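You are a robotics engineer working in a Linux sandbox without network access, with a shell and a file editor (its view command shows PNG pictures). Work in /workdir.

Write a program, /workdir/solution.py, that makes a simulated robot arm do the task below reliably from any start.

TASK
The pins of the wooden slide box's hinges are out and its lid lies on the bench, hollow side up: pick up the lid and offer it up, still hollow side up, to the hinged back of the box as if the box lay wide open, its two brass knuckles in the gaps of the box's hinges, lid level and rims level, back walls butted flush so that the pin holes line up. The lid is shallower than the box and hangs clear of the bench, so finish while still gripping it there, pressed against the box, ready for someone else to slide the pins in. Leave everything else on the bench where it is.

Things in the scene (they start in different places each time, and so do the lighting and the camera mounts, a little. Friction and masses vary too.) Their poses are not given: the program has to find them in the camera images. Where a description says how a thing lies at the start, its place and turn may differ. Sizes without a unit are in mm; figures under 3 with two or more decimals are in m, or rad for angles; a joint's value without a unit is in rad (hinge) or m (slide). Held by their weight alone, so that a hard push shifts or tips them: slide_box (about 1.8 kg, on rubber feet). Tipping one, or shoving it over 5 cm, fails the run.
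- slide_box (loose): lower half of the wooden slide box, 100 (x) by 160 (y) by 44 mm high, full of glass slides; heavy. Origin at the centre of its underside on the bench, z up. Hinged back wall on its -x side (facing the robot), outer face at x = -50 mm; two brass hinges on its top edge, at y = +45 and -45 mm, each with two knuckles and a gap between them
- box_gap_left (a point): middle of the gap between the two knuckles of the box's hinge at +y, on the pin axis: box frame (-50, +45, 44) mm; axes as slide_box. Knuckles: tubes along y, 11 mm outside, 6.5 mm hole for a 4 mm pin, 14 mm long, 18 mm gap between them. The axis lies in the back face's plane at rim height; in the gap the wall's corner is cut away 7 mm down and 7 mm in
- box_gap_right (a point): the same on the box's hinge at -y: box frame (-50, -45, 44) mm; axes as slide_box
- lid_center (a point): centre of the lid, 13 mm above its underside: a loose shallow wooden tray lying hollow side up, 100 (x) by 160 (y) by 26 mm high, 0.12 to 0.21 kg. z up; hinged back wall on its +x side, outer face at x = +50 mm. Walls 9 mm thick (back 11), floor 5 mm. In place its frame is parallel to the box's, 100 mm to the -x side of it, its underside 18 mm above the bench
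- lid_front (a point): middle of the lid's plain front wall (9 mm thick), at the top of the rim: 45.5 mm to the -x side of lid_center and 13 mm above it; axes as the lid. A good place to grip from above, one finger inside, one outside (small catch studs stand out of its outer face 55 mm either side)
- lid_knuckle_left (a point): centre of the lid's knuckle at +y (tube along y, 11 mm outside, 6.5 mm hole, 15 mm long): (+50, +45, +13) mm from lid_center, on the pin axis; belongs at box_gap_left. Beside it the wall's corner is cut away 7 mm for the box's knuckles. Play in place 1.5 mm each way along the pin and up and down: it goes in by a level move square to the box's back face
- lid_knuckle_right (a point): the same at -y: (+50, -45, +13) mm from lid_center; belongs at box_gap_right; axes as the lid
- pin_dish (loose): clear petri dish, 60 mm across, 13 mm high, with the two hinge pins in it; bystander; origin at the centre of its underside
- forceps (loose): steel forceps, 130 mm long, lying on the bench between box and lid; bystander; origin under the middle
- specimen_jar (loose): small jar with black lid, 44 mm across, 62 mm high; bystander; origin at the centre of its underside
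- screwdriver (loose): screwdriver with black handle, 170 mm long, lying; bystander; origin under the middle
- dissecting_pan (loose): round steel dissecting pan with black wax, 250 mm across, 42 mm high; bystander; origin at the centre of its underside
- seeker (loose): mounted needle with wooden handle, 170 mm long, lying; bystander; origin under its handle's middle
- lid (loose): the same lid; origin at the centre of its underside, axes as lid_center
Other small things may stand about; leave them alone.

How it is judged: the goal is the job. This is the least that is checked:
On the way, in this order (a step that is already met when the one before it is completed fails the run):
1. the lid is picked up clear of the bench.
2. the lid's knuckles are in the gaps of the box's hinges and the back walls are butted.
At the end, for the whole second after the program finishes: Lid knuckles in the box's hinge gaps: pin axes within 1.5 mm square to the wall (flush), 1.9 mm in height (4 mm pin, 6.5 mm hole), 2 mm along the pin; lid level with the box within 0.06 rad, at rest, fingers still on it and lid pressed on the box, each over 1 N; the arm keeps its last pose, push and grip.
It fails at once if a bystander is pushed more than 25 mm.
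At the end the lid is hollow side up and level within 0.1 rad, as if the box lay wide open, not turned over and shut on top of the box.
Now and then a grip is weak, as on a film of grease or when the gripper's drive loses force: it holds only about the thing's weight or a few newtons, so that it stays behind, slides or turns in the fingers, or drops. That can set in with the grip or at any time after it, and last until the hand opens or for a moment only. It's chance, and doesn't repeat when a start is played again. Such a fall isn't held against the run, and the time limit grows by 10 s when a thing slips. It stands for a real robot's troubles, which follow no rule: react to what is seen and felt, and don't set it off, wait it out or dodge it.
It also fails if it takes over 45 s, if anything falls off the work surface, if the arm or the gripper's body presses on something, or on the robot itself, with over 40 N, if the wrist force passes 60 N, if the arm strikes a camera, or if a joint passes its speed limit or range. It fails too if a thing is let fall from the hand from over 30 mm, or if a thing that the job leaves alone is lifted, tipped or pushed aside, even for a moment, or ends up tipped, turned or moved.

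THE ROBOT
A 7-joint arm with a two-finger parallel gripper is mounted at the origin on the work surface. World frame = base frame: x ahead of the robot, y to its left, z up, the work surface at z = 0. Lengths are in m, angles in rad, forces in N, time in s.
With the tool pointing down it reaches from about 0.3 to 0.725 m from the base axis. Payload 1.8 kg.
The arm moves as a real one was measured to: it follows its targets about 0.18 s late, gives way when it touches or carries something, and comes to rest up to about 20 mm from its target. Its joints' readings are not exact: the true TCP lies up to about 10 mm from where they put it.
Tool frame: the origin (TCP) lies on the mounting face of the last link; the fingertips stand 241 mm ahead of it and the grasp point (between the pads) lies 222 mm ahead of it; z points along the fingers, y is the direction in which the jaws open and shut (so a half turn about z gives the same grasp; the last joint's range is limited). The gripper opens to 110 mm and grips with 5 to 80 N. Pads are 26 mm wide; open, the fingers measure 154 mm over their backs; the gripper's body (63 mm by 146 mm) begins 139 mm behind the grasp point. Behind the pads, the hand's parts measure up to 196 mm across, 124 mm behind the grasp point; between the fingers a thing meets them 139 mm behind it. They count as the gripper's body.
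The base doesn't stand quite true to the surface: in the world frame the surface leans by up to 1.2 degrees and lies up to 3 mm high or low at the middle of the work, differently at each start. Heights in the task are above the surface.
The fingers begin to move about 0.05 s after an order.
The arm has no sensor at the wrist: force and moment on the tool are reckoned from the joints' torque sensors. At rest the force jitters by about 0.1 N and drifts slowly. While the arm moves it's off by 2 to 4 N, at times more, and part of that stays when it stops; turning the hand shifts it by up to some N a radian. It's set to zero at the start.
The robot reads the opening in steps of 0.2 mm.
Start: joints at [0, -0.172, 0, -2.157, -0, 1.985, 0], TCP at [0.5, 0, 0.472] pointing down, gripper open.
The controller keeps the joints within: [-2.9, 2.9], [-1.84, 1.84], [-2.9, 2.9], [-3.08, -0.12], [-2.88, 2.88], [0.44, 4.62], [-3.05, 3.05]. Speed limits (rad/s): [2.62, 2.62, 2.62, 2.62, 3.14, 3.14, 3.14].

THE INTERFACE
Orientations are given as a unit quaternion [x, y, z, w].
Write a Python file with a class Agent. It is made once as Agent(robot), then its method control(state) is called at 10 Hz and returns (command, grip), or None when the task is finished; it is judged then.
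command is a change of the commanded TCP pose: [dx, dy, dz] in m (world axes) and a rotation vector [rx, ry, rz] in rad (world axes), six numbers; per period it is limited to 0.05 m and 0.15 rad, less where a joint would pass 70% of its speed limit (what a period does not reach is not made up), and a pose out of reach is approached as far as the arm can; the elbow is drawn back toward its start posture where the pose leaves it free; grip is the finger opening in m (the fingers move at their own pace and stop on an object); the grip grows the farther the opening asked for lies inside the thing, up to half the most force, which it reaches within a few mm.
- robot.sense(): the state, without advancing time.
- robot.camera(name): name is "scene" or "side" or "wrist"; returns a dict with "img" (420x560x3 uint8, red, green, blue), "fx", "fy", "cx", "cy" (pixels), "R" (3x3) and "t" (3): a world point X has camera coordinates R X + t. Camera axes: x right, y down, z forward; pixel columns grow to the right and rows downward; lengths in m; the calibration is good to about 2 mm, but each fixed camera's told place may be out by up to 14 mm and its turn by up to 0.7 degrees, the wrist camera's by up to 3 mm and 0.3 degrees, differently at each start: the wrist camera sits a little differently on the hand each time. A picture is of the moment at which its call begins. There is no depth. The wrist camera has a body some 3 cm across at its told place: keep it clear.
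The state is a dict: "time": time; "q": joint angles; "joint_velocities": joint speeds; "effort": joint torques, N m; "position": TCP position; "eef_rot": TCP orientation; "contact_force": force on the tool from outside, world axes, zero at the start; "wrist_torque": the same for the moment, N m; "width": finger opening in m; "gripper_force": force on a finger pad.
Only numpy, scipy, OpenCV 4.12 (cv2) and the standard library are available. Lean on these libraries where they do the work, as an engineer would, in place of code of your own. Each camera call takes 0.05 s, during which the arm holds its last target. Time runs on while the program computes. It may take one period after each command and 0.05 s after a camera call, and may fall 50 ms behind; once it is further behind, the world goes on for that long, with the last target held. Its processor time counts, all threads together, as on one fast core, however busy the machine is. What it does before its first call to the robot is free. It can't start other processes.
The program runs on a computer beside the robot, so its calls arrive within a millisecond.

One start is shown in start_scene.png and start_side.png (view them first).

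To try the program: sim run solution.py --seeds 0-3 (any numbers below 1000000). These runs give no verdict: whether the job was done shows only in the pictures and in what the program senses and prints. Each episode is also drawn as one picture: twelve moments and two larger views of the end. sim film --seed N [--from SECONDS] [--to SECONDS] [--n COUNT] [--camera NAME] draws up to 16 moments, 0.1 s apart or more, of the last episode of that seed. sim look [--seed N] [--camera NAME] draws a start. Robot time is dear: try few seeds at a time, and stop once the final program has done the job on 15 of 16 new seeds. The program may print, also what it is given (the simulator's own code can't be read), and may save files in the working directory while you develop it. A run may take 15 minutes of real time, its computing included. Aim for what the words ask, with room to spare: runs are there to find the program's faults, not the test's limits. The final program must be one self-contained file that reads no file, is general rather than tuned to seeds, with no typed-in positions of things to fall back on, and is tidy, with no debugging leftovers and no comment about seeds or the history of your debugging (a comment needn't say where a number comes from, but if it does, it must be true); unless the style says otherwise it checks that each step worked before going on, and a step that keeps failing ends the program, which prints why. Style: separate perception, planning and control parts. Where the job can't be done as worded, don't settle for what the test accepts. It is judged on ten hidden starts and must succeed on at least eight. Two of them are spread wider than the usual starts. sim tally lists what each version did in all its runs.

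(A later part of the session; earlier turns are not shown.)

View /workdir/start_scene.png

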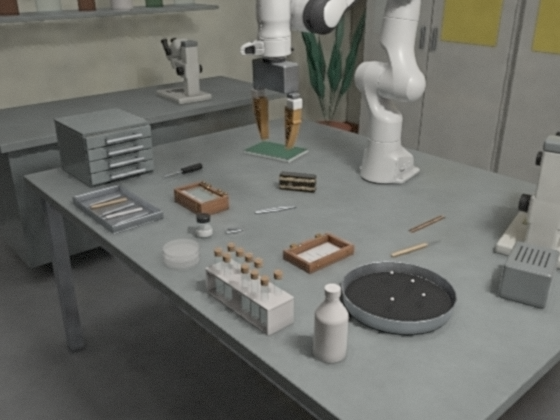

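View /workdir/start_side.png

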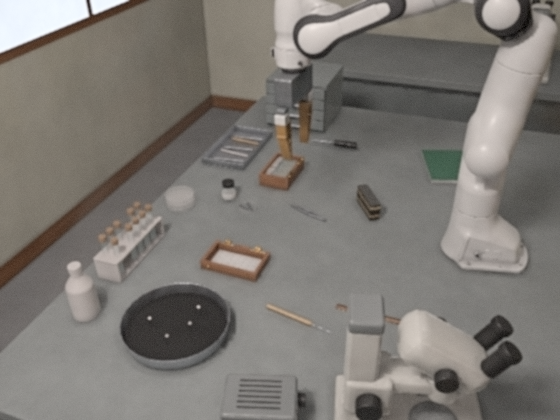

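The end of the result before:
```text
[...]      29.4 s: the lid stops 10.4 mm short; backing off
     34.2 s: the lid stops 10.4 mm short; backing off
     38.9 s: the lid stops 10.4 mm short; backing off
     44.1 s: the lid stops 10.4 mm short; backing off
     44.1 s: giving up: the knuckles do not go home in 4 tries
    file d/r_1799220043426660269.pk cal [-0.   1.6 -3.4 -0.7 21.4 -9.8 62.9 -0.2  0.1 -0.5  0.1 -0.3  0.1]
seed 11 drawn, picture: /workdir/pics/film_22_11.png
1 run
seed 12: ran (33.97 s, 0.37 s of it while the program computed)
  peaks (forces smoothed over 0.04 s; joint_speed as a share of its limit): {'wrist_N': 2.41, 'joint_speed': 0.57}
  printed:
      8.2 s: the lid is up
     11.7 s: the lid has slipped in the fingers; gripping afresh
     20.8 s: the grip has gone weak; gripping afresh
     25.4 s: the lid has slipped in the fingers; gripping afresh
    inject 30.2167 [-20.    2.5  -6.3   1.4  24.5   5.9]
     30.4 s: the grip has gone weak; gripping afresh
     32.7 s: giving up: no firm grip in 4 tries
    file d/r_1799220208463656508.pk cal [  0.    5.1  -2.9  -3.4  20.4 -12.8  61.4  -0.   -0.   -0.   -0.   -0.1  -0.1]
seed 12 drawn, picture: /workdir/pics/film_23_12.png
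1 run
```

```bash
cd /workdir; python3 dv.py -2 10.5 30 | cut -c1-180 | awk 'NR%2'; echo; python3 dv.py -1 7 33 | cut -c1-180 | grep -v -e inspect_lid -e pick_up/move -e let_go/move
```

View /workdir/pics/film_22_11.png

View /workdir/pics/film_23_12.png

```text
10.57 carry/move_lid        l50/0.79 rel[  39.2 -272.    55.     5.9   -1.5 -621.2] held[ 1.2  0.1  0.7 -4.1  7.9  0.8] box[-0. -0.  0.  0. -0. -0.] F[ 0.3 -0.8 -1.3] g40
10.87 let_go/put_down        rel[  21.9 -199.4   55.2   11.1  -11.8 -456. ] held[ 1.2  0.1  0.6 -3.3  9.2  1.1] box[-0. -0.  0.  0. -0. -0.] F[ 1.1  1.5 -0.2] g12
11.07 let_go/put_down        rel[   8.  -146.4   55.2   14.2   -9.  -334.8] held[ 1.2  0.1  0.6 -3.3  9.2  1.1] box[-0. -0.  0.  0. -0. -0.] F[ 1.9  0.9 -0.4] g8
11.27 let_go/put_down        rel[  -4.2  -94.6   56.9   11.7   -8.4 -216.8] held[ 1.2  0.1  0.6 -3.3  9.2  1.1] box[-0. -0.  0.  0. -0. -0.] F[ 4.9 -1.4  0.3] g7
11.47 let_go/put_down        rel[ -14.9  -46.2   58.6    9.6   -6.5 -104.5] held[ 1.2  0.1  0.6 -3.3  9.2  1.1] box[-0. -0.  0.  0. -0. -0.] F[ 3.8  0.4 -0.9] g7
11.67 let_go/put_down        rel[-24.5  -8.4  58.4   9.5  -1.8 -26.9] held[ 1.2  0.1  0.6 -3.3  9.2  1.1] box[-0. -0.  0.  0. -0. -0.] F[ 0.8  2.4 -1. ] g7
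11.87 let_go/put_down        rel[-26.9   1.5  55.8   7.9   2.9  -7.3] held[ 1.2  0.1  0.6 -3.3  9.2  1.1] box[-0. -0.  0.  0. -0. -0.] F[2.2 1.2 0.1] g7
12.07 let_go/put_down        rel[-24.1  -0.5  51.3   4.1   1.8  -6.4] held[ 1.2  0.1  0.6 -3.3  9.2  1.1] box[-0. -0.  0.  0. -0. -0.] F[1.8 3.  0.5] g7
12.27 let_go/put_down        rel[-23.8  -1.9  39.1   2.9   1.3  -4.1] held[ 1.2  0.1  0.6 -3.3  9.2  1.1] box[-0. -0.  0.  0. -0. -0.] F[ 3.   0.8 -0.7] g7
12.47 let_go/put_down        rel[-24.5  -2.2  25.7   1.6   2.3  -3.4] held[ 1.2  0.1  0.6 -3.3  9.2  1.1] box[-0. -0.  0.  0. -0. -0.] F[ 2.6  2.2 -1.3] g7
12.67 let_go/put_down        rel[-24.4  -2.1  13.7   1.6   2.2  -3.4] held[ 1.2  0.1  0.6 -3.3  9.2  1.1] box[-0. -0.  0.  0. -0. -0.] F[ 2.2  0.7 -3.4] g7
12.87 let_go/put_down        rel[-24.3  -2.    2.1   1.9   2.   -3.4] held[ 1.2  0.1  0.6 -3.3  9.2  1.1] box[-0. -0.  0.  0. -0. -0.] F[ 1.9  1.9 -0.4] g7
13.07 let_go/put_down        rel[-24.5  -1.9  -9.8   2.2   2.5  -3.2] held[ 1.2  0.1  0.6 -3.3  9.2  1.1] box[-0. -0.  0.  0. -0. -0.] F[ 1.1  2.8 -0.2] g7
13.27 let_go                 e[ 0.1 -1.   1.3  3.7  2.  -3.1] F[ 1.  -0.3  0.1]
13.47 let_go                 e[ 1.6 -0.1  1.9  3.8 -1.6 -2.1] F[2.9 1.8 0.5]
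13.67 let_go/move            e[  1.3  -0.3 -22.2   0.9  -2.2  -0.9] F[2.2 0.5 0.2]
13.87 let_go/move            e[  0.3  -0.1 -54.4  -1.2   3.7  -3. ] F[ 1.   1.3 -2.3]
14.07 let_go/move            e[  2.9   1.4 -33.8  -1.3   5.6  -4.5] F[ 3.2 -1.   1.9]
14.27 inspect_lid/move       e[ -8.7  22.2 -10.5   4.1  -7.4  -4.6] F[2.8 1.6 1.6]
14.47 inspect_lid/move       e[-22.1  37.2 -14.2   3.7  -8.1  -0.8] F[0.4 2.4 2.2]
14.67 inspect_lid/move       e[-8.3 12.7 -7.8  0.2 -3.7 -2.5] F[2.4 0.  3. ]
14.87 pick_up/move          l53/0.52 l85/0.83 e[ 3.6 -2.8  2.   2.6 -6.3 26. ] F[3.  1.3 1.9]
15.18 pick_up/move           e[  4.5  -7.4   4.9   4.4  -6.7 161.7] F[3.  2.1 1.3]
15.38 pick_up/move           e[  3.7 -10.    5.1   6.4  -6.  221.4] F[ 2.5 -0.1  1.5]
15.57 pick_up/move           e[  2.6  -8.9   4.8   8.2  -6.3 232.7] F[ 3.9  3.  -0. ]
15.78 pick_up/move           e[  2.5  -8.2   4.7   7.6  -7.  234.9] F[ 3.  -2.   1.8]
15.97 pick_up/move           e[  2.5  -8.    4.7   6.6  -7.5 235.5] F[ 0.6 -0.2 -0.5]
16.18 pick_up/move           e[  2.4  -7.7   4.7   4.9  -8.1 236.2] F[ 3.3 -2.2  0.8]
16.38 pick_up/move           e[  2.5  -7.7   4.7   2.1  -9.3 237. ] F[ 1.4 -1.3  0.8]
16.57 pick_up/move           e[  2.8  -8.3   4.7  -0.6 -10.1 237.1] F[ 0.3 -0.6 -0.3]
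16.77 pick_up/move           e[  2.9  -8.6   4.6  -2.2  -9.6 237. ] F[ 0.9 -1.1  1.5]
16.98 pick_up/move           e[  2.6  -8.9   4.6  -4.   -7.9 237. ] F[ 1.  -0.4  0.5]
17.18 pick_up/move           e[  1.9  -9.5   4.7  -6.5  -4.9 237.1] F[-0.3 -3.2  1.7]
17.38 pick_up/move           e[  1.6  -9.7   4.8  -7.7  -3.3 237.3] F[-0.1 -1.5  2.5]
17.57 pick_up/move           e[  1.4  -9.8   4.6  -8.7  -2.  237.4] F[0.1 1.6 1.4]
17.77 pick_up/move           e[  1.1 -10.1   4.5  -9.8  -0.4 237.4] F[-0.6  0.3  1.6]
17.98 pick_up/move           e[  0.8 -10.4   4.5 -10.8   1.4 237.4] F[ 1.1 -1.4  1.1]
18.18 pick_up/move           e[  0.5 -10.6   4.5 -11.7   3.5 237.5] F[-1.6  0.3  0.5]
18.38 pick_up/move           e[  0.3 -10.9   4.5 -12.7   5.7 237.5] F[-2.4  1.3  0.8]
18.57 pick_up/move           e[ -0.1 -11.2   4.4 -13.8   8.4 237.5] F[-1.9  0.7  2.3]
18.77 pick_up/move           e[ -0.6 -11.7   4.4 -14.3  12.3 236.8] F[-1.8  1.6  1.7]
18.98 pick_up/move           e[ -1.3  -9.1   3.2 -13.   13.6 153.7] F[-3.   1.3  3. ]
19.18 pick_up               l61/0.71 e[-1.6 -4.   9.6 -9.7  9.5 37.4] F[0.7 1.5 1.6]
19.48 pick_up               l56/0.66 e[ 0.3 -3.1 25.7 -7.4  3.   2.1] F[-1.9  3.2  2.7]
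19.77 pick_up               l60/0.71 e[  1.5  -5.2  25.7 -12.8  -0.7  -2.4] F[-1.2  1.6  1.6]
20.07 pick_up               l58/0.70 e[  1.6  -6.2  12.3 -11.   -3.9  -5.9] F[-2.2  2.3 -0.2]
20.38 pick_up               l55/0.66 e[ -0.4  -6.   -0.9 -13.1   6.7  -4. ] F[-2.1  2.5 -0.7]
20.68 pick_up               l53/0.64 e[ 1.7 -3.4  5.  -7.6  6.5 -3.9] F[-3.4  2.8  1.7]
20.98 pick_up               l56/0.67 e[ -0.1  -4.   -0.8 -10.8  -6.   -3.1] F[-3.2  2.7  1.7]
21.27 pick_up               l56/0.67 e[-0.1 -2.  -0.3 -6.8  4.1 -2.6] F[-0.4  2.9  2.6]
21.52 pick_up                e[-0.1 -0.5 -0.2 -4.   2.2 -1.5] F[-1.8  1.6  1.6]
21.73 carry/move_lid        l48/0.66 l47/0.64 rel[-27.7  -3.7 -17.5  57.2  17.7   2.5] held[-1.2  0.9  0.6 12.3 16.3  1.7] box[-0. -0.  0.  0. -0. -0.] F[-2.9  1.4  1.9] g40
22.07 carry/move_lid        l48/0.66 rel[-27.7  -3.6 -15.7  58.   22.6   3.3] held[-1.2  0.8  0.2 14.9 20.   1.6] box[-0. -0.  0.  0. -0. -0.] F[-1.3  1.4 -2.3] g40
22.38 carry/move_lid        l46/0.66 rel[-26.4  -3.1  12.2  31.1  24.    5.9] held[-1.2  0.7 -0.1 17.7 22.7  2. ] box[-0. -0.  0.  0. -0. -0.] F[-2.1  1.9 -2.8] g40
22.73 carry/move_lid        l44/0.63 b37/0.82 rel[-26.6  -8.1  54.7   4.7   9.8   3. ] held[-1.2  0.7 -0.1 20.7 25.7  2.6] box[-1.1  6.9 -1.6  2.7  0.3  0.1] F[-1.8  3.5  1.5] g40
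23.12 carry/move_lid        l41/0.59 b37/0.80 rel[-28.   -7.7  51.9  -1.1   7.5   2.3] held[-1.2  0.6 -0.1 20.1 24.6  2.7] box[-1.3  8.2 -1.6  3.2 -0.8 -1.7] F[ 0.   1.  -1.2] g40
23.43 mate/line_up          l42/0.60 b39/0.87 rel[-18.9  -0.3  36.   -2.6   7.5  -4. ] held[-1.2  0.8 -0.2 19.6 25.4  3.2] box[-1.1  8.3 -1.9  4.  -1.8  1.4] F[-1.9  2.7 -1.1] g40
23.77 mate/line_up          l43/0.61 b39/0.89 rel[-17.1   1.4  32.8  -1.2   5.9  -2.7] held[-1.2  0.7 -0.2 17.7 25.1  2.4] box[-1.2  8.3 -2.1  3.4 -2.4 -0.5] F[-3.8  1.  -1.6] g40
24.07 mate/line_up          l40/0.57 b36/0.84 rel[-17.6   1.   14.2  -1.7   6.2  -2.4] held[-1.1  0.7 -0.2 17.3 25.6  2.1] box[-1.2  8.  -2.8  4.1 -2.9 -0.1] F[-1.9  1.7 -1.8] g40
24.38 mate/line_up          l44/0.63 b26/0.68 rel[-17.9   0.6  -3.2  -2.8   5.7  -3.1] held[-1.2  0.7 -0.1 19.5 25.5  2.7] box[-0.9  8.  -2.5  5.6 -1.9  2. ] F[-3.4  2.3  0.2] g40
24.68 mate/line_up          l44/0.63 b32/0.82 rel[-16.9   0.5  -3.8  -5.    4.8  -0.8] held[-1.2  0.6 -0.1 15.9 24.9  1.6] box[-1.1  7.9 -2.2  5.3 -2.2 -1. ] F[-4.2  1.2 -0. ] g40
24.98 mate/line_up          l45/0.64 b33/0.82 rel[-14.9   1.4  -1.    4.4  -1.1  -0.4] held[-1.2  0.8 -0.1 20.5 21.2  2.4] box[-1.1  7.9 -2.3  5.6 -2.7 -1. ] F[-2.3  1.6 -2.3] g40
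25.27 mate/line_up          l43/0.61 b33/0.82 rel[-14.6   1.4  -0.5  -0.2   0.3  -1.6] held[-1.2  0.6 -0.1 16.1 23.8  1.4] box[-1.   8.  -2.3  6.7 -2.1 -0.9] F[-0.6  0.3 -2.9] g40
25.57 mate/line_up          l44/0.63 b35/0.88 rel[-13.6   0.7  -0.7   2.3   0.1  -0.9] held[-1.2  0.7 -0.  17.1 23.9  2.1] box[-1.1  8.  -2.1  5.  -1.7 -1.2] F[-1.5 -0.1 -1.6] g40
25.88 mate/line_up          l43/0.61 b34/0.85 rel[-13.7   0.4  -0.4   3.   -0.2  -2.2] held[-1.2  0.7 -0.  18.4 22.6  2.3] box[-1.1  7.9 -2.2  5.5 -2.6  0.1] F[-1.6  1.1  0.8] g40
26.23 mate/insert           l44/0.63 b35/0.88 rel[-13.8   0.3  -0.4   4.4   0.9  -1.3] held[-1.2  0.7 -0.  19.5 23.7  2.9] box[-1.   7.9 -2.2  5.  -2.6 -0.3] F[-2.3  0.4  0.9] g40
26.52 mate/insert           l44/0.63 b36/0.90 rel[-13.1   0.2  -0.3  -0.8   1.1  -0.9] held[-1.2  0.6 -0.1 15.1 24.4  1. ] box[-1.2  7.9 -2.   5.7 -2.2 -0.9] F[-2.7  1.  -0.5] g40
26.82 mate/insert           l44/0.63 b33/0.82 rel[-10.5  -0.4   0.5   4.6  -3.   -0.4] held[-1.2  0.8 -0.  17.3 21.2  2.7] box[-0.8  7.9 -2.1  3.4 -2.   0.4] F[-5.   2.8 -0. ] g40
27.12 mate/insert           l44/0.63 b35/0.88 rel[-10.4  -1.    0.8  -1.2   0.    0.4] held[-1.2  1.   0.  17.5 21.5  3. ] box[-0.8  7.9 -2.   4.1 -1.7  1. ] F[-5.7  2.1 -1. ] g40
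27.43 mate/insert           l39/0.56 b34/0.85 rel[-10.4  -1.2   0.8  -4.7   1.4  -1.7] held[-1.2  0.6  0.3 16.  21.7  1.6] box[-0.8  8.  -2.1  5.9 -2.4  1.5] F[-4.6  1.8  0.1] g40
27.73 mate/insert           l43/0.61 b33/0.82 rel[-10.2  -0.9   0.4  -4.2  -1.3  -0.3] held[-1.3  0.8  0.3 15.  17.5  0.7] box[-1.   7.9 -1.9  5.1 -2.5  0.5] F[-4.3  0.9 -0.6] g40
28.02 mate/insert           l43/0.61 b32/0.80 rel[-10.2  -0.9   0.3   0.2   4.2  -1.7] held[-1.2  0.7  0.4 18.3 20.1  1.2] box[-0.9  7.9 -2.   5.9 -2.7  2.1] F[-5.3  1.  -0.5] g40
28.32 mate/insert           l43/0.61 b32/0.80 rel[-10.4  -0.8   0.4  -1.6   3.2  -2.5] held[-1.2  0.7  0.3 17.4 19.7  0.4] box[-0.7  7.9 -2.1  6.8 -2.1  2.7] F[-5.4  1.1  0.4] g40
28.62 mate/insert           l44/0.63 b32/0.80 rel[-10.4  -1.1   0.4  -0.3   1.6  -0.8] held[-1.3  0.4  0.4 19.1 18.1  0.5] box[-0.8  7.9 -2.1  6.4 -1.7  2. ] F[-7.   1.7  0.3] g40
28.93 mate/insert           l40/0.57 b34/0.85 rel[-10.4  -1.1   0.4  -4.2   7.2   0.3] held[-1.2  0.5  0.2 18.4 21.2  0.4] box[-0.8  7.9 -2.1  6.8 -2.5  1.1] F[-6.4  1.6  1.1] g40
29.23 mate/insert           l44/0.63 b34/0.85 rel[-10.4  -1.    0.4  -5.3   4.7   1.6] held[-1.3  0.6  0.3 17.4 18.4  1. ] box[-0.8  7.9 -2.2  6.7 -2.7  0.4] F[-6.3  0.8  1.5] g40
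29.52 mate/line_up          l44/0.63 b34/0.85 rel[-10.5  -1.    0.4  -4.7   4.1   0.8] held[-1.3  0.6  0.2 17.8 17.9  0.6] box[-0.8  7.9 -2.3  6.5 -2.6  0.7] F[-6.1  0.6  1.7] g40
29.82 mate/line_up          l42/0.60 b35/0.88 rel[-10.7  -1.2  -0.5  -2.5   6.2   1.7] held[-1.3  0.7  0.1 17.8 20.8  1.9] box[-0.9  7.9 -2.2  6.1 -2.6  0.9] F[-2.9  1.3  0. ] g40

 7.03 pick_up                e[-0.4 -1.3 -1.4  0.4  0.9 -1.6] F[1.  2.2 1.2]
 7.12 pick_up                e[-0.2 -1.5 -1.5 -0.8  0.3 -1. ] F[-0.6  1.1  1. ]
 7.22 pick_up                e[ 0.  -1.5 -1.3 -1.2 -0.3 -0.9] F[-1.3  0.7  0.3]
 7.33 carry/move_lid        l59/0.86 l56/0.89 rel[   76.4   352.9   -18.8    12.1    -4.  -1420.1] held[ 0.4  0.5  0.9 -0.7  8.  -0.1] box[ 0. -0.  0. -0. -0. -0.] F[-1.6  0.4  0.5
 7.53 carry/move_lid        l56/0.89 rel[   76.5   352.8   -19.     12.1    -2.7 -1420. ] held[ 0.5  0.5  0.6 -1.5  8.8 -0.1] box[ 0. -0.  0. -0. -0. -0.] F[-1.8 -0.   0.1] g40
 7.67 carry/move_lid        l56/0.89 rel[   77.7   353.5   -15.8    15.5    -3.7 -1419.6] held[0.4 0.5 0.5 0.1 9.8 0.8] box[ 0. -0.  0. -0. -0. -0.] F[-2.2 -0.5 -3.6] g40
 7.83 carry/move_lid        l58/0.92 rel[   78.7   354.     -4.3    13.3    -3.  -1421.1] held[ 0.4  0.6  0.4 -0.  10.3  1.3] box[ 0. -0.  0. -0. -0. -0.] F[-2.3 -0.1 -2. ] g40
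 7.97 carry/move_lid        l57/0.90 rel[   79.1   354.8    15.4     9.5    -3.3 -1422.6] held[0.3 0.5 0.7 0.2 9.8 1.1] box[ 0. -0.  0. -0. -0. -0.] F[-2.  -0.1 -0.7] g40
 8.12 carry/move_lid        l57/0.90 l57/0.90 rel[   79.1   355.9    42.6     8.6    -4.  -1423.1] held[0.2 0.5 0.7 0.5 9.6 1. ] box[ 0. -0.  0. -0. -0. -0.] F[-1.2  0.4 -1.2] g40
 8.32 carry/move_lid        l57/0.90 rel[   78.6   355.9    54.      9.3    -4.2 -1423. ] held[0.2 0.5 0.7 0.3 9.7 0.9] box[ 0. -0.  0. -0. -0. -0.] F[-3.7 -2.  -1.5] g40
 8.47 carry/move_lid        l63/0.91 rel[   74.5   352.     54.4     7.6    -2.6 -1412.9] held[0.2 0.5 0.7 0.1 9.5 1. ] box[ 0. -0.  0. -0. -0. -0.] F[-1.   2.5 -2.8] g40
 8.62 carry/move_lid        l63/0.91 rel[   62.    340.5    50.      1.8    -3.5 -1395. ] held[0.2 0.5 0.7 0.7 7.5 0.7] box[ 0. -0.  0. -0. -0. -0.] F[-3.3 -0.7 -0.3] g40
 8.78 carry/move_lid        l63/0.91 rel[   43.4   323.4    48.4    -2.7    -3.9 -1371.1] held[0.1 0.5 0.7 1.2 6.4 0.6] box[ 0. -0.  0. -0. -0. -0.] F[-3.4 -0.3 -1.8] g40
 8.93 carry/move_lid        l63/0.91 rel[   20.8   302.4    49.7    -4.4    -1.1 -1344.1] held[0.2 0.5 0.8 0.9 7.5 0.8] box[ 0. -0.  0. -0. -0. -0.] F[-3.2  0.9 -1.3] g40
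 9.07 carry/move_lid        l57/0.90 rel[   -3.7   278.9    51.5    -5.2     1.3 -1315.3] held[0.1 0.5 0.8 1.1 7.9 0.9] box[ 0. -0.  0. -0. -0. -0.] F[-0.2 -0.8  0.9] g40
 9.22 carry/move_lid        l56/0.89 rel[  -29.6   253.7    52.1    -5.9     4.6 -1284.1] held[0.2 0.5 0.6 1.3 9.6 1.3] box[ 0. -0.  0. -0. -0. -0.] F[-2.  -1.7 -1.3] g40
 9.38 carry/move_lid        l56/0.89 l55/0.87 rel[  -62.1   222.8    52.5    -7.8     7.3 -1248.6] held[ 0.4  0.6  0.4  0.2 11.7  1.2] box[ 0. -0.  0. -0. -0. -0.] F[-1.9 -0.8 -1.6
 9.57 carry/move_lid        l55/0.87 rel[  -79.9   207.2    53.6    -7.5     2.7 -1230.3] held[0.2 0.5 0.6 0.8 8.3 0.5] box[ 0. -0.  0. -0. -0. -0.] F[-3.3  0.2 -2.1] g40
 9.72 carry/move_lid        l55/0.87 rel[  -80.2   194.5    53.7     2.1     4.6 -1149. ] held[ 0.3  0.5  0.5  2.6 10.4  1. ] box[ 0. -0.  0. -0. -0. -0.] F[-3.3  0.4 -2.1] g40
 9.88 carry/move_lid        l54/0.86 rel[  -71.3   171.3    53.      5.4    10.2 -1039.6] held[ 0.4  0.5  0.4  1.2 13.6  1.3] box[ 0. -0.  0. -0. -0. -0.] F[-2.1 -1.8 -2.4] g40
10.03 carry/move_lid        l54/0.86 rel[ -62.6  146.5   52.6   10.2   13.3 -921.5] held[ 0.3  0.6  0.5  1.4 14.8  1.7] box[ 0. -0.  0. -0. -0. -0.] F[-0.8 -1.  -2.1] g40
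10.18 carry/move_lid        l51/0.80 rel[ -55.1  124.8   51.8   19.7   19.  -798.1] held[ 0.8  0.7 -0.5  1.7 22.2  2. ] box[ 0. -0.  0. -0. -0. -0.] F[-3.2 -0.2 -2.4] g40
10.32 carry/move_lid        l43/0.67 rel[ -48.1  105.4   50.4   29.9   26.8 -672.6] held[ 1.8  0.9 -2.6  2.5 34.6  2.7] box[ 0. -0.  0. -0. -0. -0.] F[-0.7 -1.4 -2.7] g40
10.47 carry/move_lid        l46/0.73 rel[ -43.4   86.4   49.5   31.1   33.3 -549. ] held[ 2.5  0.9 -4.   2.3 41.6  2.1] box[ 0. -0.  0. -0. -0. -0.] F[-0.7 -1.5 -2.3] g40
10.62 carry/move_lid        l39/0.63 rel[ -39.1   67.8   50.8   30.3   38.2 -424.6] held[ 2.5  0.9 -3.8  1.1 50.1  2.6] box[ 0. -0.  0. -0. -0. -0.] F[-0.6 -0.3 -1. ] g40
10.78 carry/move_lid        l41/0.66 rel[ -37.2   49.7   51.5   31.6   42.8 -298.7] held[ 2.5  0.9 -3.4  2.5 61.2  4.4] box[ 0. -0.  0. -0. -0. -0.] F[-1.6 -1.1 -2.7] g40
10.93 carry/move_lid        l43/0.69 rel[ -36.5   32.    52.4   28.1   38.5 -174.5] held[ 2.5  0.9 -3.4  1.3 64.2  4.9] box[ 0. -0.  0. -0. -0. -0.] F[ 0.4 -2.6 -1.8] g40
11.07 carry/move_lid        l40/0.66 rel[-31.1  14.4  56.2  23.   13.1 -70.5] held[ 2.5  0.9 -3.3 -0.  65.7  4.1] box[ 0. -0.  0. -0. -0. -0.] F[ 1.4 -0.6 -3.4] g40
11.22 carry/move_lid        l40/0.66 b27/0.96 rel[-30.    1.9  53.6   6.  -20.5 -22.5] held[ 2.8  1.2 -4.8 -8.4 45.3 -1.3] box[ 0.2 -0.2  0.  -0.7  0.6  1.8] F[-0.4 -3.9 -2.2] g40
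11.47 carry/move_lid        l42/0.68 b30/0.91 rel[-30.2   1.9  51.8   4.7 -20.  -14.7] held[ 2.8  1.2 -4.8 -8.  44.7 -1.4] box[ 0.2 -0.1  0.1 -1.4  1.   1.6] F[-0.5 -1.3  1.2] g40
11.62 let_go/put_down       l41/0.67 rel[-29.9   0.3  53.6  18.4 -62.7 -10.6] held[ 3.   1.3 -5.5 -8.7 37.5 -1. ] box[ 0.2 -0.1  0.1 -1.4  1.   1.6] F[-1.   1.3 -1.1] g40
11.78 let_go/put_down        rel[-25.6  -0.3  51.1  23.3 -58.3  -9.7] held[ 3.   1.3 -5.5 -8.7 37.5 -1. ] box[ 0.2 -0.1  0.1 -1.4  1.   1.6] F[-0.6  0.3  2.9] g40
11.88 let_go/put_down        rel[-21.9  -1.6  47.   21.7 -53.3  -9.1] held[ 3.   1.3 -5.5 -8.7 37.5 -1. ] box[ 0.2 -0.1  0.1 -1.4  1.   1.6] F[-0.3 -1.5 -0.3] g40
11.97 let_go/put_down        rel[-20.3  -1.2  41.   19.9 -47.3  -8. ] held[ 3.   1.3 -5.5 -8.7 37.5 -1. ] box[ 0.2 -0.1  0.1 -1.4  1.   1.6] F[ 0.7 -1.4 -1. ] g40
12.07 let_go/put_down        rel[-20.2   0.8  34.1  18.7 -40.4  -6.2] held[ 3.   1.3 -5.5 -8.7 37.5 -1. ] box[ 0.2 -0.1  0.1 -1.4  1.   1.6] F[ 0.1 -1.5 -2.6] g40
12.18 let_go/put_down        rel[-20.3   2.2  27.4  17.3 -34.   -5. ] held[ 3.   1.3 -5.5 -8.7 37.5 -1. ] box[ 0.2 -0.1  0.1 -1.4  1.   1.6] F[ 0.6 -1.1 -0.6] g40
12.28 let_go/put_down        rel[-20.8   2.8  20.8  16.  -29.6  -4.6] held[ 3.   1.3 -5.5 -8.7 37.5 -1. ] box[ 0.2 -0.1  0.1 -1.4  1.   1.6] F[-1.1 -0.3 -0.3] g40
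12.38 let_go/put_down        rel[-21.5   2.7  14.5  14.9 -25.   -4.8] held[ 3.   1.3 -5.5 -8.7 37.5 -1. ] box[ 0.2 -0.1  0.1 -1.4  1.   1.6] F[-1.4 -2.2 -2.6] g40
12.47 let_go/put_down        rel[-22.3   2.4   8.3  13.8 -20.6  -5.2] held[ 3.   1.3 -5.5 -8.7 37.5 -1. ] box[ 0.2 -0.1  0.1 -1.4  1.   1.6] F[-0.2 -1.1 -0.7] g40
12.57 let_go/put_down        rel[-23.1   2.3   2.3  12.8 -16.1  -5.4] held[ 3.   1.3 -5.5 -8.7 37.5 -1. ] box[ 0.2 -0.1  0.1 -1.4  1.   1.6] F[-2. -1. -1.] g40
12.68 let_go/put_down        rel[-23.9   2.3  -3.9  11.5 -11.1  -5.4] held[ 3.   1.3 -5.5 -8.7 37.5 -1. ] box[ 0.2 -0.1  0.1 -1.4  1.   1.6] F[-1.8  0.9 -0.5] g40
12.78 let_go/put_down        rel[-24.7   2.2  -9.8   9.5  -5.9  -5.2] held[ 3.   1.3 -5.5 -8.7 37.5 -1. ] box[ 0.2 -0.1  0.1 -1.4  1.   1.6] F[-0.1 -0.1 -1.3] g40
12.88 let_go/put_down        rel[-25.6   2.  -14.4   6.9  -0.8  -4.6] held[ 3.   1.3 -5.5 -8.7 37.5 -1. ] box[ 0.2 -0.1  0.1 -1.4  1.   1.6] F[-0.8  0.4 -0.8] g40
12.97 let_go                 e[-0.9  1.7  1.5  2.7  2.  -2.2] F[-0.4  0.8 -1.3]
13.07 let_go                 e[-0.7  0.7  1.3 -0.9  2.9 -0.3] F[-1.6  0.2 -0.5]
13.18 let_go                 e[-0.2 -0.1  2.  -2.6  1.8  0. ] F[-1.3  0.8  0.5]
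18.93 pick_up               l78/0.94 e[-2.7 -1.5  9.2 -4.4 10.4 16.8] F[-1.   1.7  2.1]
19.07 pick_up               l74/0.89 e[-2.5 -1.7 19.1 -4.6  9.5  3.5] F[-0.8  1.9  1. ]
19.23 pick_up               l79/0.93 e[-1.6 -2.3 26.1 -6.5  4.6 -1.7] F[-1.7  3.8  2. ]
19.38 pick_up               l81/0.95 e[-1.8 -1.9 27.6 -5.6  2.8 -5.2] F[-0.2  2.4  1.3]
19.52 pick_up               l74/0.93 e[-3.  -2.5 27.  -8.   4.  -4.8] F[-2.   3.  -0.8]
19.68 pick_up               l74/0.93 e[ -3.5  -3.2  23.  -13.3   5.   -4.5] F[0.7 3.8 0.7]
19.82 pick_up               l76/0.94 e[ -3.2  -2.9  13.1 -11.7   3.7  -2.6] F[-0.6  3.8  0.8]
19.98 pick_up               l79/0.98 e[-2.5 -1.5  5.  -6.7  2.7 -3.6] F[-2.1  3.3 -0.7]
20.12 pick_up               l79/0.98 e[-2.4 -0.2  0.8 -2.4  4.6 -4.5] F[-0.6  3.   0.6]
20.27 pick_up               l82/0.96 e[-1.6  0.2  0.6 -0.5  4.1 -4.5] F[1.2 3.4 1.3]
20.43 pick_up                e[-0.9  0.3  1.1  0.4  2.5 -4.9] F[-0.1  3.4  1.7]
20.52 pick_up                e[-0.5  0.3  1.2  0.7  1.5 -5. ] F[ 0.4  4.2 -0.3]
20.62 pick_up                e[-0.5  0.2  1.2  0.6  1.5 -4.3] F[-0.4  4.9 -1.1]
20.73 let_go                l67/0.91 e[-0.8 -0.6  1.2 -2.2  2.4  0.8] F[ 0.1  3.9 -2. ]
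20.88 let_go                 e[-1.  -1.4  1.3 -3.8  2.9  4. ] F[-0.4  2.7 -0.8]
20.98 let_go                 e[-0.9 -1.3  1.4 -2.8  2.4  3.4] F[-1.   2.3 -1. ]
23.18 pick_up               l76/0.88 e[-0.2  1.4  8.4 -2.4  9.  -5.1] F[-1.4  1.9 -1.2]
23.32 pick_up               l81/0.98 e[-3.5  0.5 16.8 -0.6  7.8 -6.1] F[-1.6  1.6  0.4]
23.48 pick_up               l83/0.98 e[-1.  -0.3 25.7 -1.8 -0.6 -6.7] F[-1.2  2.4 -0.2]
23.62 pick_up               l81/0.95 e[-0.3 -0.4 28.3 -2.1 -4.6 -7. ] F[-0.4  4.5 -0.8]
23.77 pick_up               l76/0.90 e[-1.4 -1.1 27.4 -4.1 -2.2  0.6] F[ 1.3  4.5 -1.2]
23.93 pick_up               l82/0.96 e[-1.9 -1.3 24.  -5.7 -0.2  4.7] F[ 0.   2.6 -1.5]
24.07 pick_up               l82/0.96 e[-1.9 -1.6 13.9 -7.1 -1.8  1. ] F[-0.4  3.4 -0.1]
24.23 pick_up               l81/0.95 e[-1.9 -1.   5.5 -6.4  1.8 -1.2] F[-2.3  3.3  1.2]
24.38 pick_up               l77/0.95 e[-1.9 -0.5  1.3 -4.1  4.8 -0.9] F[0.5 1.8 0.8]
24.52 pick_up                e[-1.  -0.7  1.3 -3.9  3.7 -1.2] F[0.1 1.4 1.6]
24.62 pick_up                e[-0.8 -0.8  1.3 -3.8  2.9 -1.7] F[0.1 2.4 1.1]
24.73 pick_up                e[-0.8 -0.8  1.3 -3.6  2.9 -1.9] F[0.4 2.5 1.6]
24.82 carry/move_lid        l69/0.92 l70/0.93 rel[-27.7  -0.  -17.3  -1.   -4.3   5.9] held[ 0.1  1.2 -1.1  3.4  3.4  2.7] box[ 0.2 -0.1  0.1 -1.4  1.   1.6] F[-0.4  2.5  1.8] g24
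25.02 carry/move_lid        l71/0.95 rel[-27.7  -0.  -17.3  -0.7  -4.2   5.7] held[ 0.1  1.2 -1.1  3.5  3.5  2.7] box[ 0.2 -0.1  0.1 -1.4  1.   1.6] F[0.  2.6 1.1] g24
25.18 carry/move_lid        l73/0.97 rel[-27.1  -0.2 -16.1   2.3   6.9   5.2] held[ 0.2  1.1 -2.6  6.7 14.2  2.3] box[ 0.2 -0.1  0.1 -1.4  1.   1.6] F[-1.6  1.5 -1.5] g24
25.32 let_go/put_down       l74/0.97 rel[-25.9  -2.1   2.9  -5.6  -1.6   2.4] held[ 0.1  0.5 -8.5 76.3 38.5 -2.9] box[ 0.2 -0.1  0.1 -1.4  1.   1.6] F[-3.6  0.6 -3.4] g24
25.48 let_go/put_down        rel[-24.6  -2.6  16.1  -7.2  -2.7   2.3] held[ 0.1  0.5 -8.5 76.3 38.5 -2.9] box[ 0.2 -0.1  0.1 -1.4  1.   1.6] F[-0.9  2.8 -0.2] g24
25.57 let_go                 e[ 3.9 -3.7 12.1 -9.4 -2.8 -2.6] F[-1.4  4.8  2.5]
25.68 let_go                 e[  3.7  -3.4  14.  -11.8  -9.6  -1.6] F[-2.4  4.2  2.7]
25.77 let_go                 e[  1.4  -2.3  10.2 -10.8  -8.5  -0.9] F[-2.7  3.3 -0.1]
28.07 pick_up               l79/0.92 e[-0.5  1.9  8.3 -1.   7.9 -4.6] F[-1.8 -1.3 -0. ]
28.22 pick_up               l76/0.92 e[-2.9  1.5 17.3 -1.4  5.8 -3.3] F[-1.9  3.9  1.8]
28.37 pick_up               l81/0.94 e[-0.5  0.9 26.3 -2.3 -1.7 -3.5] F[-1.1  2.6  0.4]
28.52 pick_up               l79/0.93 e[ 0.1  0.8 28.8 -1.6 -4.9 -3.4] F[-1.5  3.3  1.5]
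28.67 pick_up               l78/0.92 e[-0.7  0.6 27.9 -3.3 -4.6  0.1] F[0.2 2.6 0.9]
28.82 pick_up               l83/0.98 e[-1.2  0.2 24.1 -5.9 -5.4  3.8] F[-0.8  3.3  1.7]
28.97 pick_up               l83/0.98 e[-1.2  0.3 14.2 -4.2 -5.   2.6] F[-0.2  4.6  0.3]
29.12 pick_up               l83/0.98 e[-1.1  0.6  6.  -3.9 -0.5  0.5] F[-0.3  4.2 -0.4]
29.27 pick_up               l76/0.94 e[-1.6  1.   1.5 -2.1  3.5  0.7] F[-0.6  3.   1.1]
29.42 pick_up                e[-0.8  0.8  1.2 -2.2  2.8  0.8] F[-2.4  4.2  0.6]
29.52 pick_up                e[-0.2  0.7  1.5 -2.5  1.7  0.8] F[-3.4  3.2 -0.9]
29.62 pick_up                e[-0.2  0.7  1.5 -2.5  1.7  0.8] F[-3.3  3.5 -0.9]
29.72 carry/move_lid        l71/0.93 l71/0.93 rel[-21.2   3.1 -17.4  -4.6  -2.5   7.2] held[ 0.2 -0.5 -1.5 -0.8  5.6 -0.3] box[ 0.2 -0.1  0.1 -1.4  1.   1.6] F[-4.   2.7 -0.9] g40
29.92 carry/move_lid        l73/0.96 rel[-21.2   3.1 -17.4  -4.2  -2.9   7.2] held[ 0.1 -0.5 -1.5 -0.5  5.1 -0.3] box[ 0.2 -0.1  0.1 -1.4  1.   1.6] F[-3.9  2.7 -1. ] g40
30.07 carry/move_lid        l73/0.96 rel[-20.6   3.  -15.9   0.5   6.9   7.1] held[ 0.2 -0.5 -2.7  4.5 14.6 -0.3] box[ 0.2 -0.1  0.1 -1.4  1.   1.6] F[-1.5  2.4 -2.8] g40
30.22 carry/move_lid        l73/0.96 rel[-20.    2.5  -6.3   1.4  24.5   5.9] held[ 0.2 -0.5 -3.8  5.8 26.6 -1.1] box[ 0.2 -0.1  0.1 -1.4  1.   1.6] F[-1.6  2.6 -2.2] g40
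30.37 let_go/put_down        rel[-18.4   2.3  16.3  -5.8  -3.    6.6] held[ 0.2 -0.5 -3.8  5.8 26.6 -1.1] box[ 0.2 -0.1  0.1 -1.4  1.   1.6] F[-1.8  1.4 -1.1] g9
30.47 let_go/put_down        rel[-17.9   1.9  30.3  -7.4  -9.7   6.2] held[ 0.2 -0.5 -3.8  5.8 26.6 -1.1] box[ 0.2 -0.1  0.1 -1.4  1.   1.6] F[-3.1  3.3 -1. ] g5
30.57 let_go/put_down        rel[-17.8   1.6  42.2  -9.1 -19.9   5.9] held[ 0.2 -0.5 -3.8  5.8 26.6 -1.1] box[ 0.2 -0.1  0.1 -1.4  1.   1.6] F[-2.1  1.   0.6] g4
30.67 let_go/put_down        rel[-17.9   1.5  46.2 -10.3 -29.4   5.8] held[ 0.2 -0.5 -3.8  5.8 26.6 -1.1] box[ 0.2 -0.1  0.1 -1.4  1.   1.6] F[-2.7  3.8  0. ] g4
30.77 let_go/put_down        rel[-19.7   1.7  42.1 -10.2 -30.    5.9] held[ 0.2 -0.5 -3.8  5.8 26.6 -1.1] box[ 0.2 -0.1  0.1 -1.4  1.   1.6] F[-2.8  3.6 -1.1] g5
30.87 let_go/put_down        rel[-21.6   2.   34.   -9.4 -26.9   6.1] held[ 0.2 -0.5 -3.8  5.8 26.6 -1.1] box[ 0.2 -0.1  0.1 -1.4  1.   1.6] F[-1.2  3.2 -0.2] g4
30.97 let_go/put_down        rel[-22.6   2.3  25.4  -8.5 -22.7   6.3] held[ 0.2 -0.5 -3.8  5.8 26.6 -1.1] box[ 0.2 -0.1  0.1 -1.4  1.   1.6] F[-1.7  3.2 -0.8] g5
31.07 let_go/put_down        rel[-22.8   2.5  17.7  -7.6 -19.4   6.5] held[ 0.2 -0.5 -3.8  5.8 26.6 -1.1] box[ 0.2 -0.1  0.1 -1.4  1.   1.6] F[-0.4  2.2 -1.3] g5
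31.17 let_go/put_down        rel[-22.5   2.6  11.1  -6.8 -17.5   6.5] held[ 0.2 -0.5 -3.8  5.8 26.6 -1.1] box[ 0.2 -0.1  0.1 -1.4  1.   1.6] F[-0.5  1.9 -1.4] g5
31.27 let_go/put_down        rel[-22.    2.7   5.2  -6.1 -16.2   6.4] held[ 0.2 -0.5 -3.8  5.8 26.6 -1.1] box[ 0.2 -0.1  0.1 -1.4  1.   1.6] F[-0.8  2.7  0.7] g4
31.37 let_go/put_down        rel[-21.4   2.8  -0.3  -5.6 -15.6   6.4] held[ 0.2 -0.5 -3.8  5.8 26.6 -1.1] box[ 0.2 -0.1  0.1 -1.4  1.   1.6] F[-2.2  2.5 -0.6] g4
31.47 let_go/put_down        rel[-20.8   2.9  -5.8  -5.1 -15.6   6.5] held[ 0.2 -0.5 -3.8  5.8 26.6 -1.1] box[ 0.2 -0.1  0.1 -1.4  1.   1.6] F[-2.3  2.7  0.1] g3
31.57 let_go/put_down        rel[-21.    3.  -10.7  -4.5 -13.7   6.5] held[ 0.2 -0.5 -3.8  5.8 26.6 -1.1] box[ 0.2 -0.1  0.1 -1.4  1.   1.6] F[-3.   2.  -0.9] g2
31.67 let_go/put_down        rel[-21.4   3.  -13.7  -4.  -11.5   6.1] held[ 0.2 -0.5 -3.8  5.8 26.6 -1.1] box[ 0.2 -0.1  0.1 -1.4  1.   1.6] F[-1.5  2.3 -0.7] g1
31.77 let_go                 e[-0.2 -0.   2.6 -2.5 -0.8 -0.9] F[-1.   1.9 -0.1]
31.87 let_go                 e[ 0.5 -0.3  3.  -2.8 -1.9 -1. ] F[-0.5  1.9  0.5]
31.97 let_go                 e[ 1.  -0.5  3.3 -3.  -2.7 -1.1] F[-0.4  1.   2.8]
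32.67                        e[  3.8  -2.8 -13.5  -3.    7.5  -2.2] F[-0.8  2.2  2.1]
```

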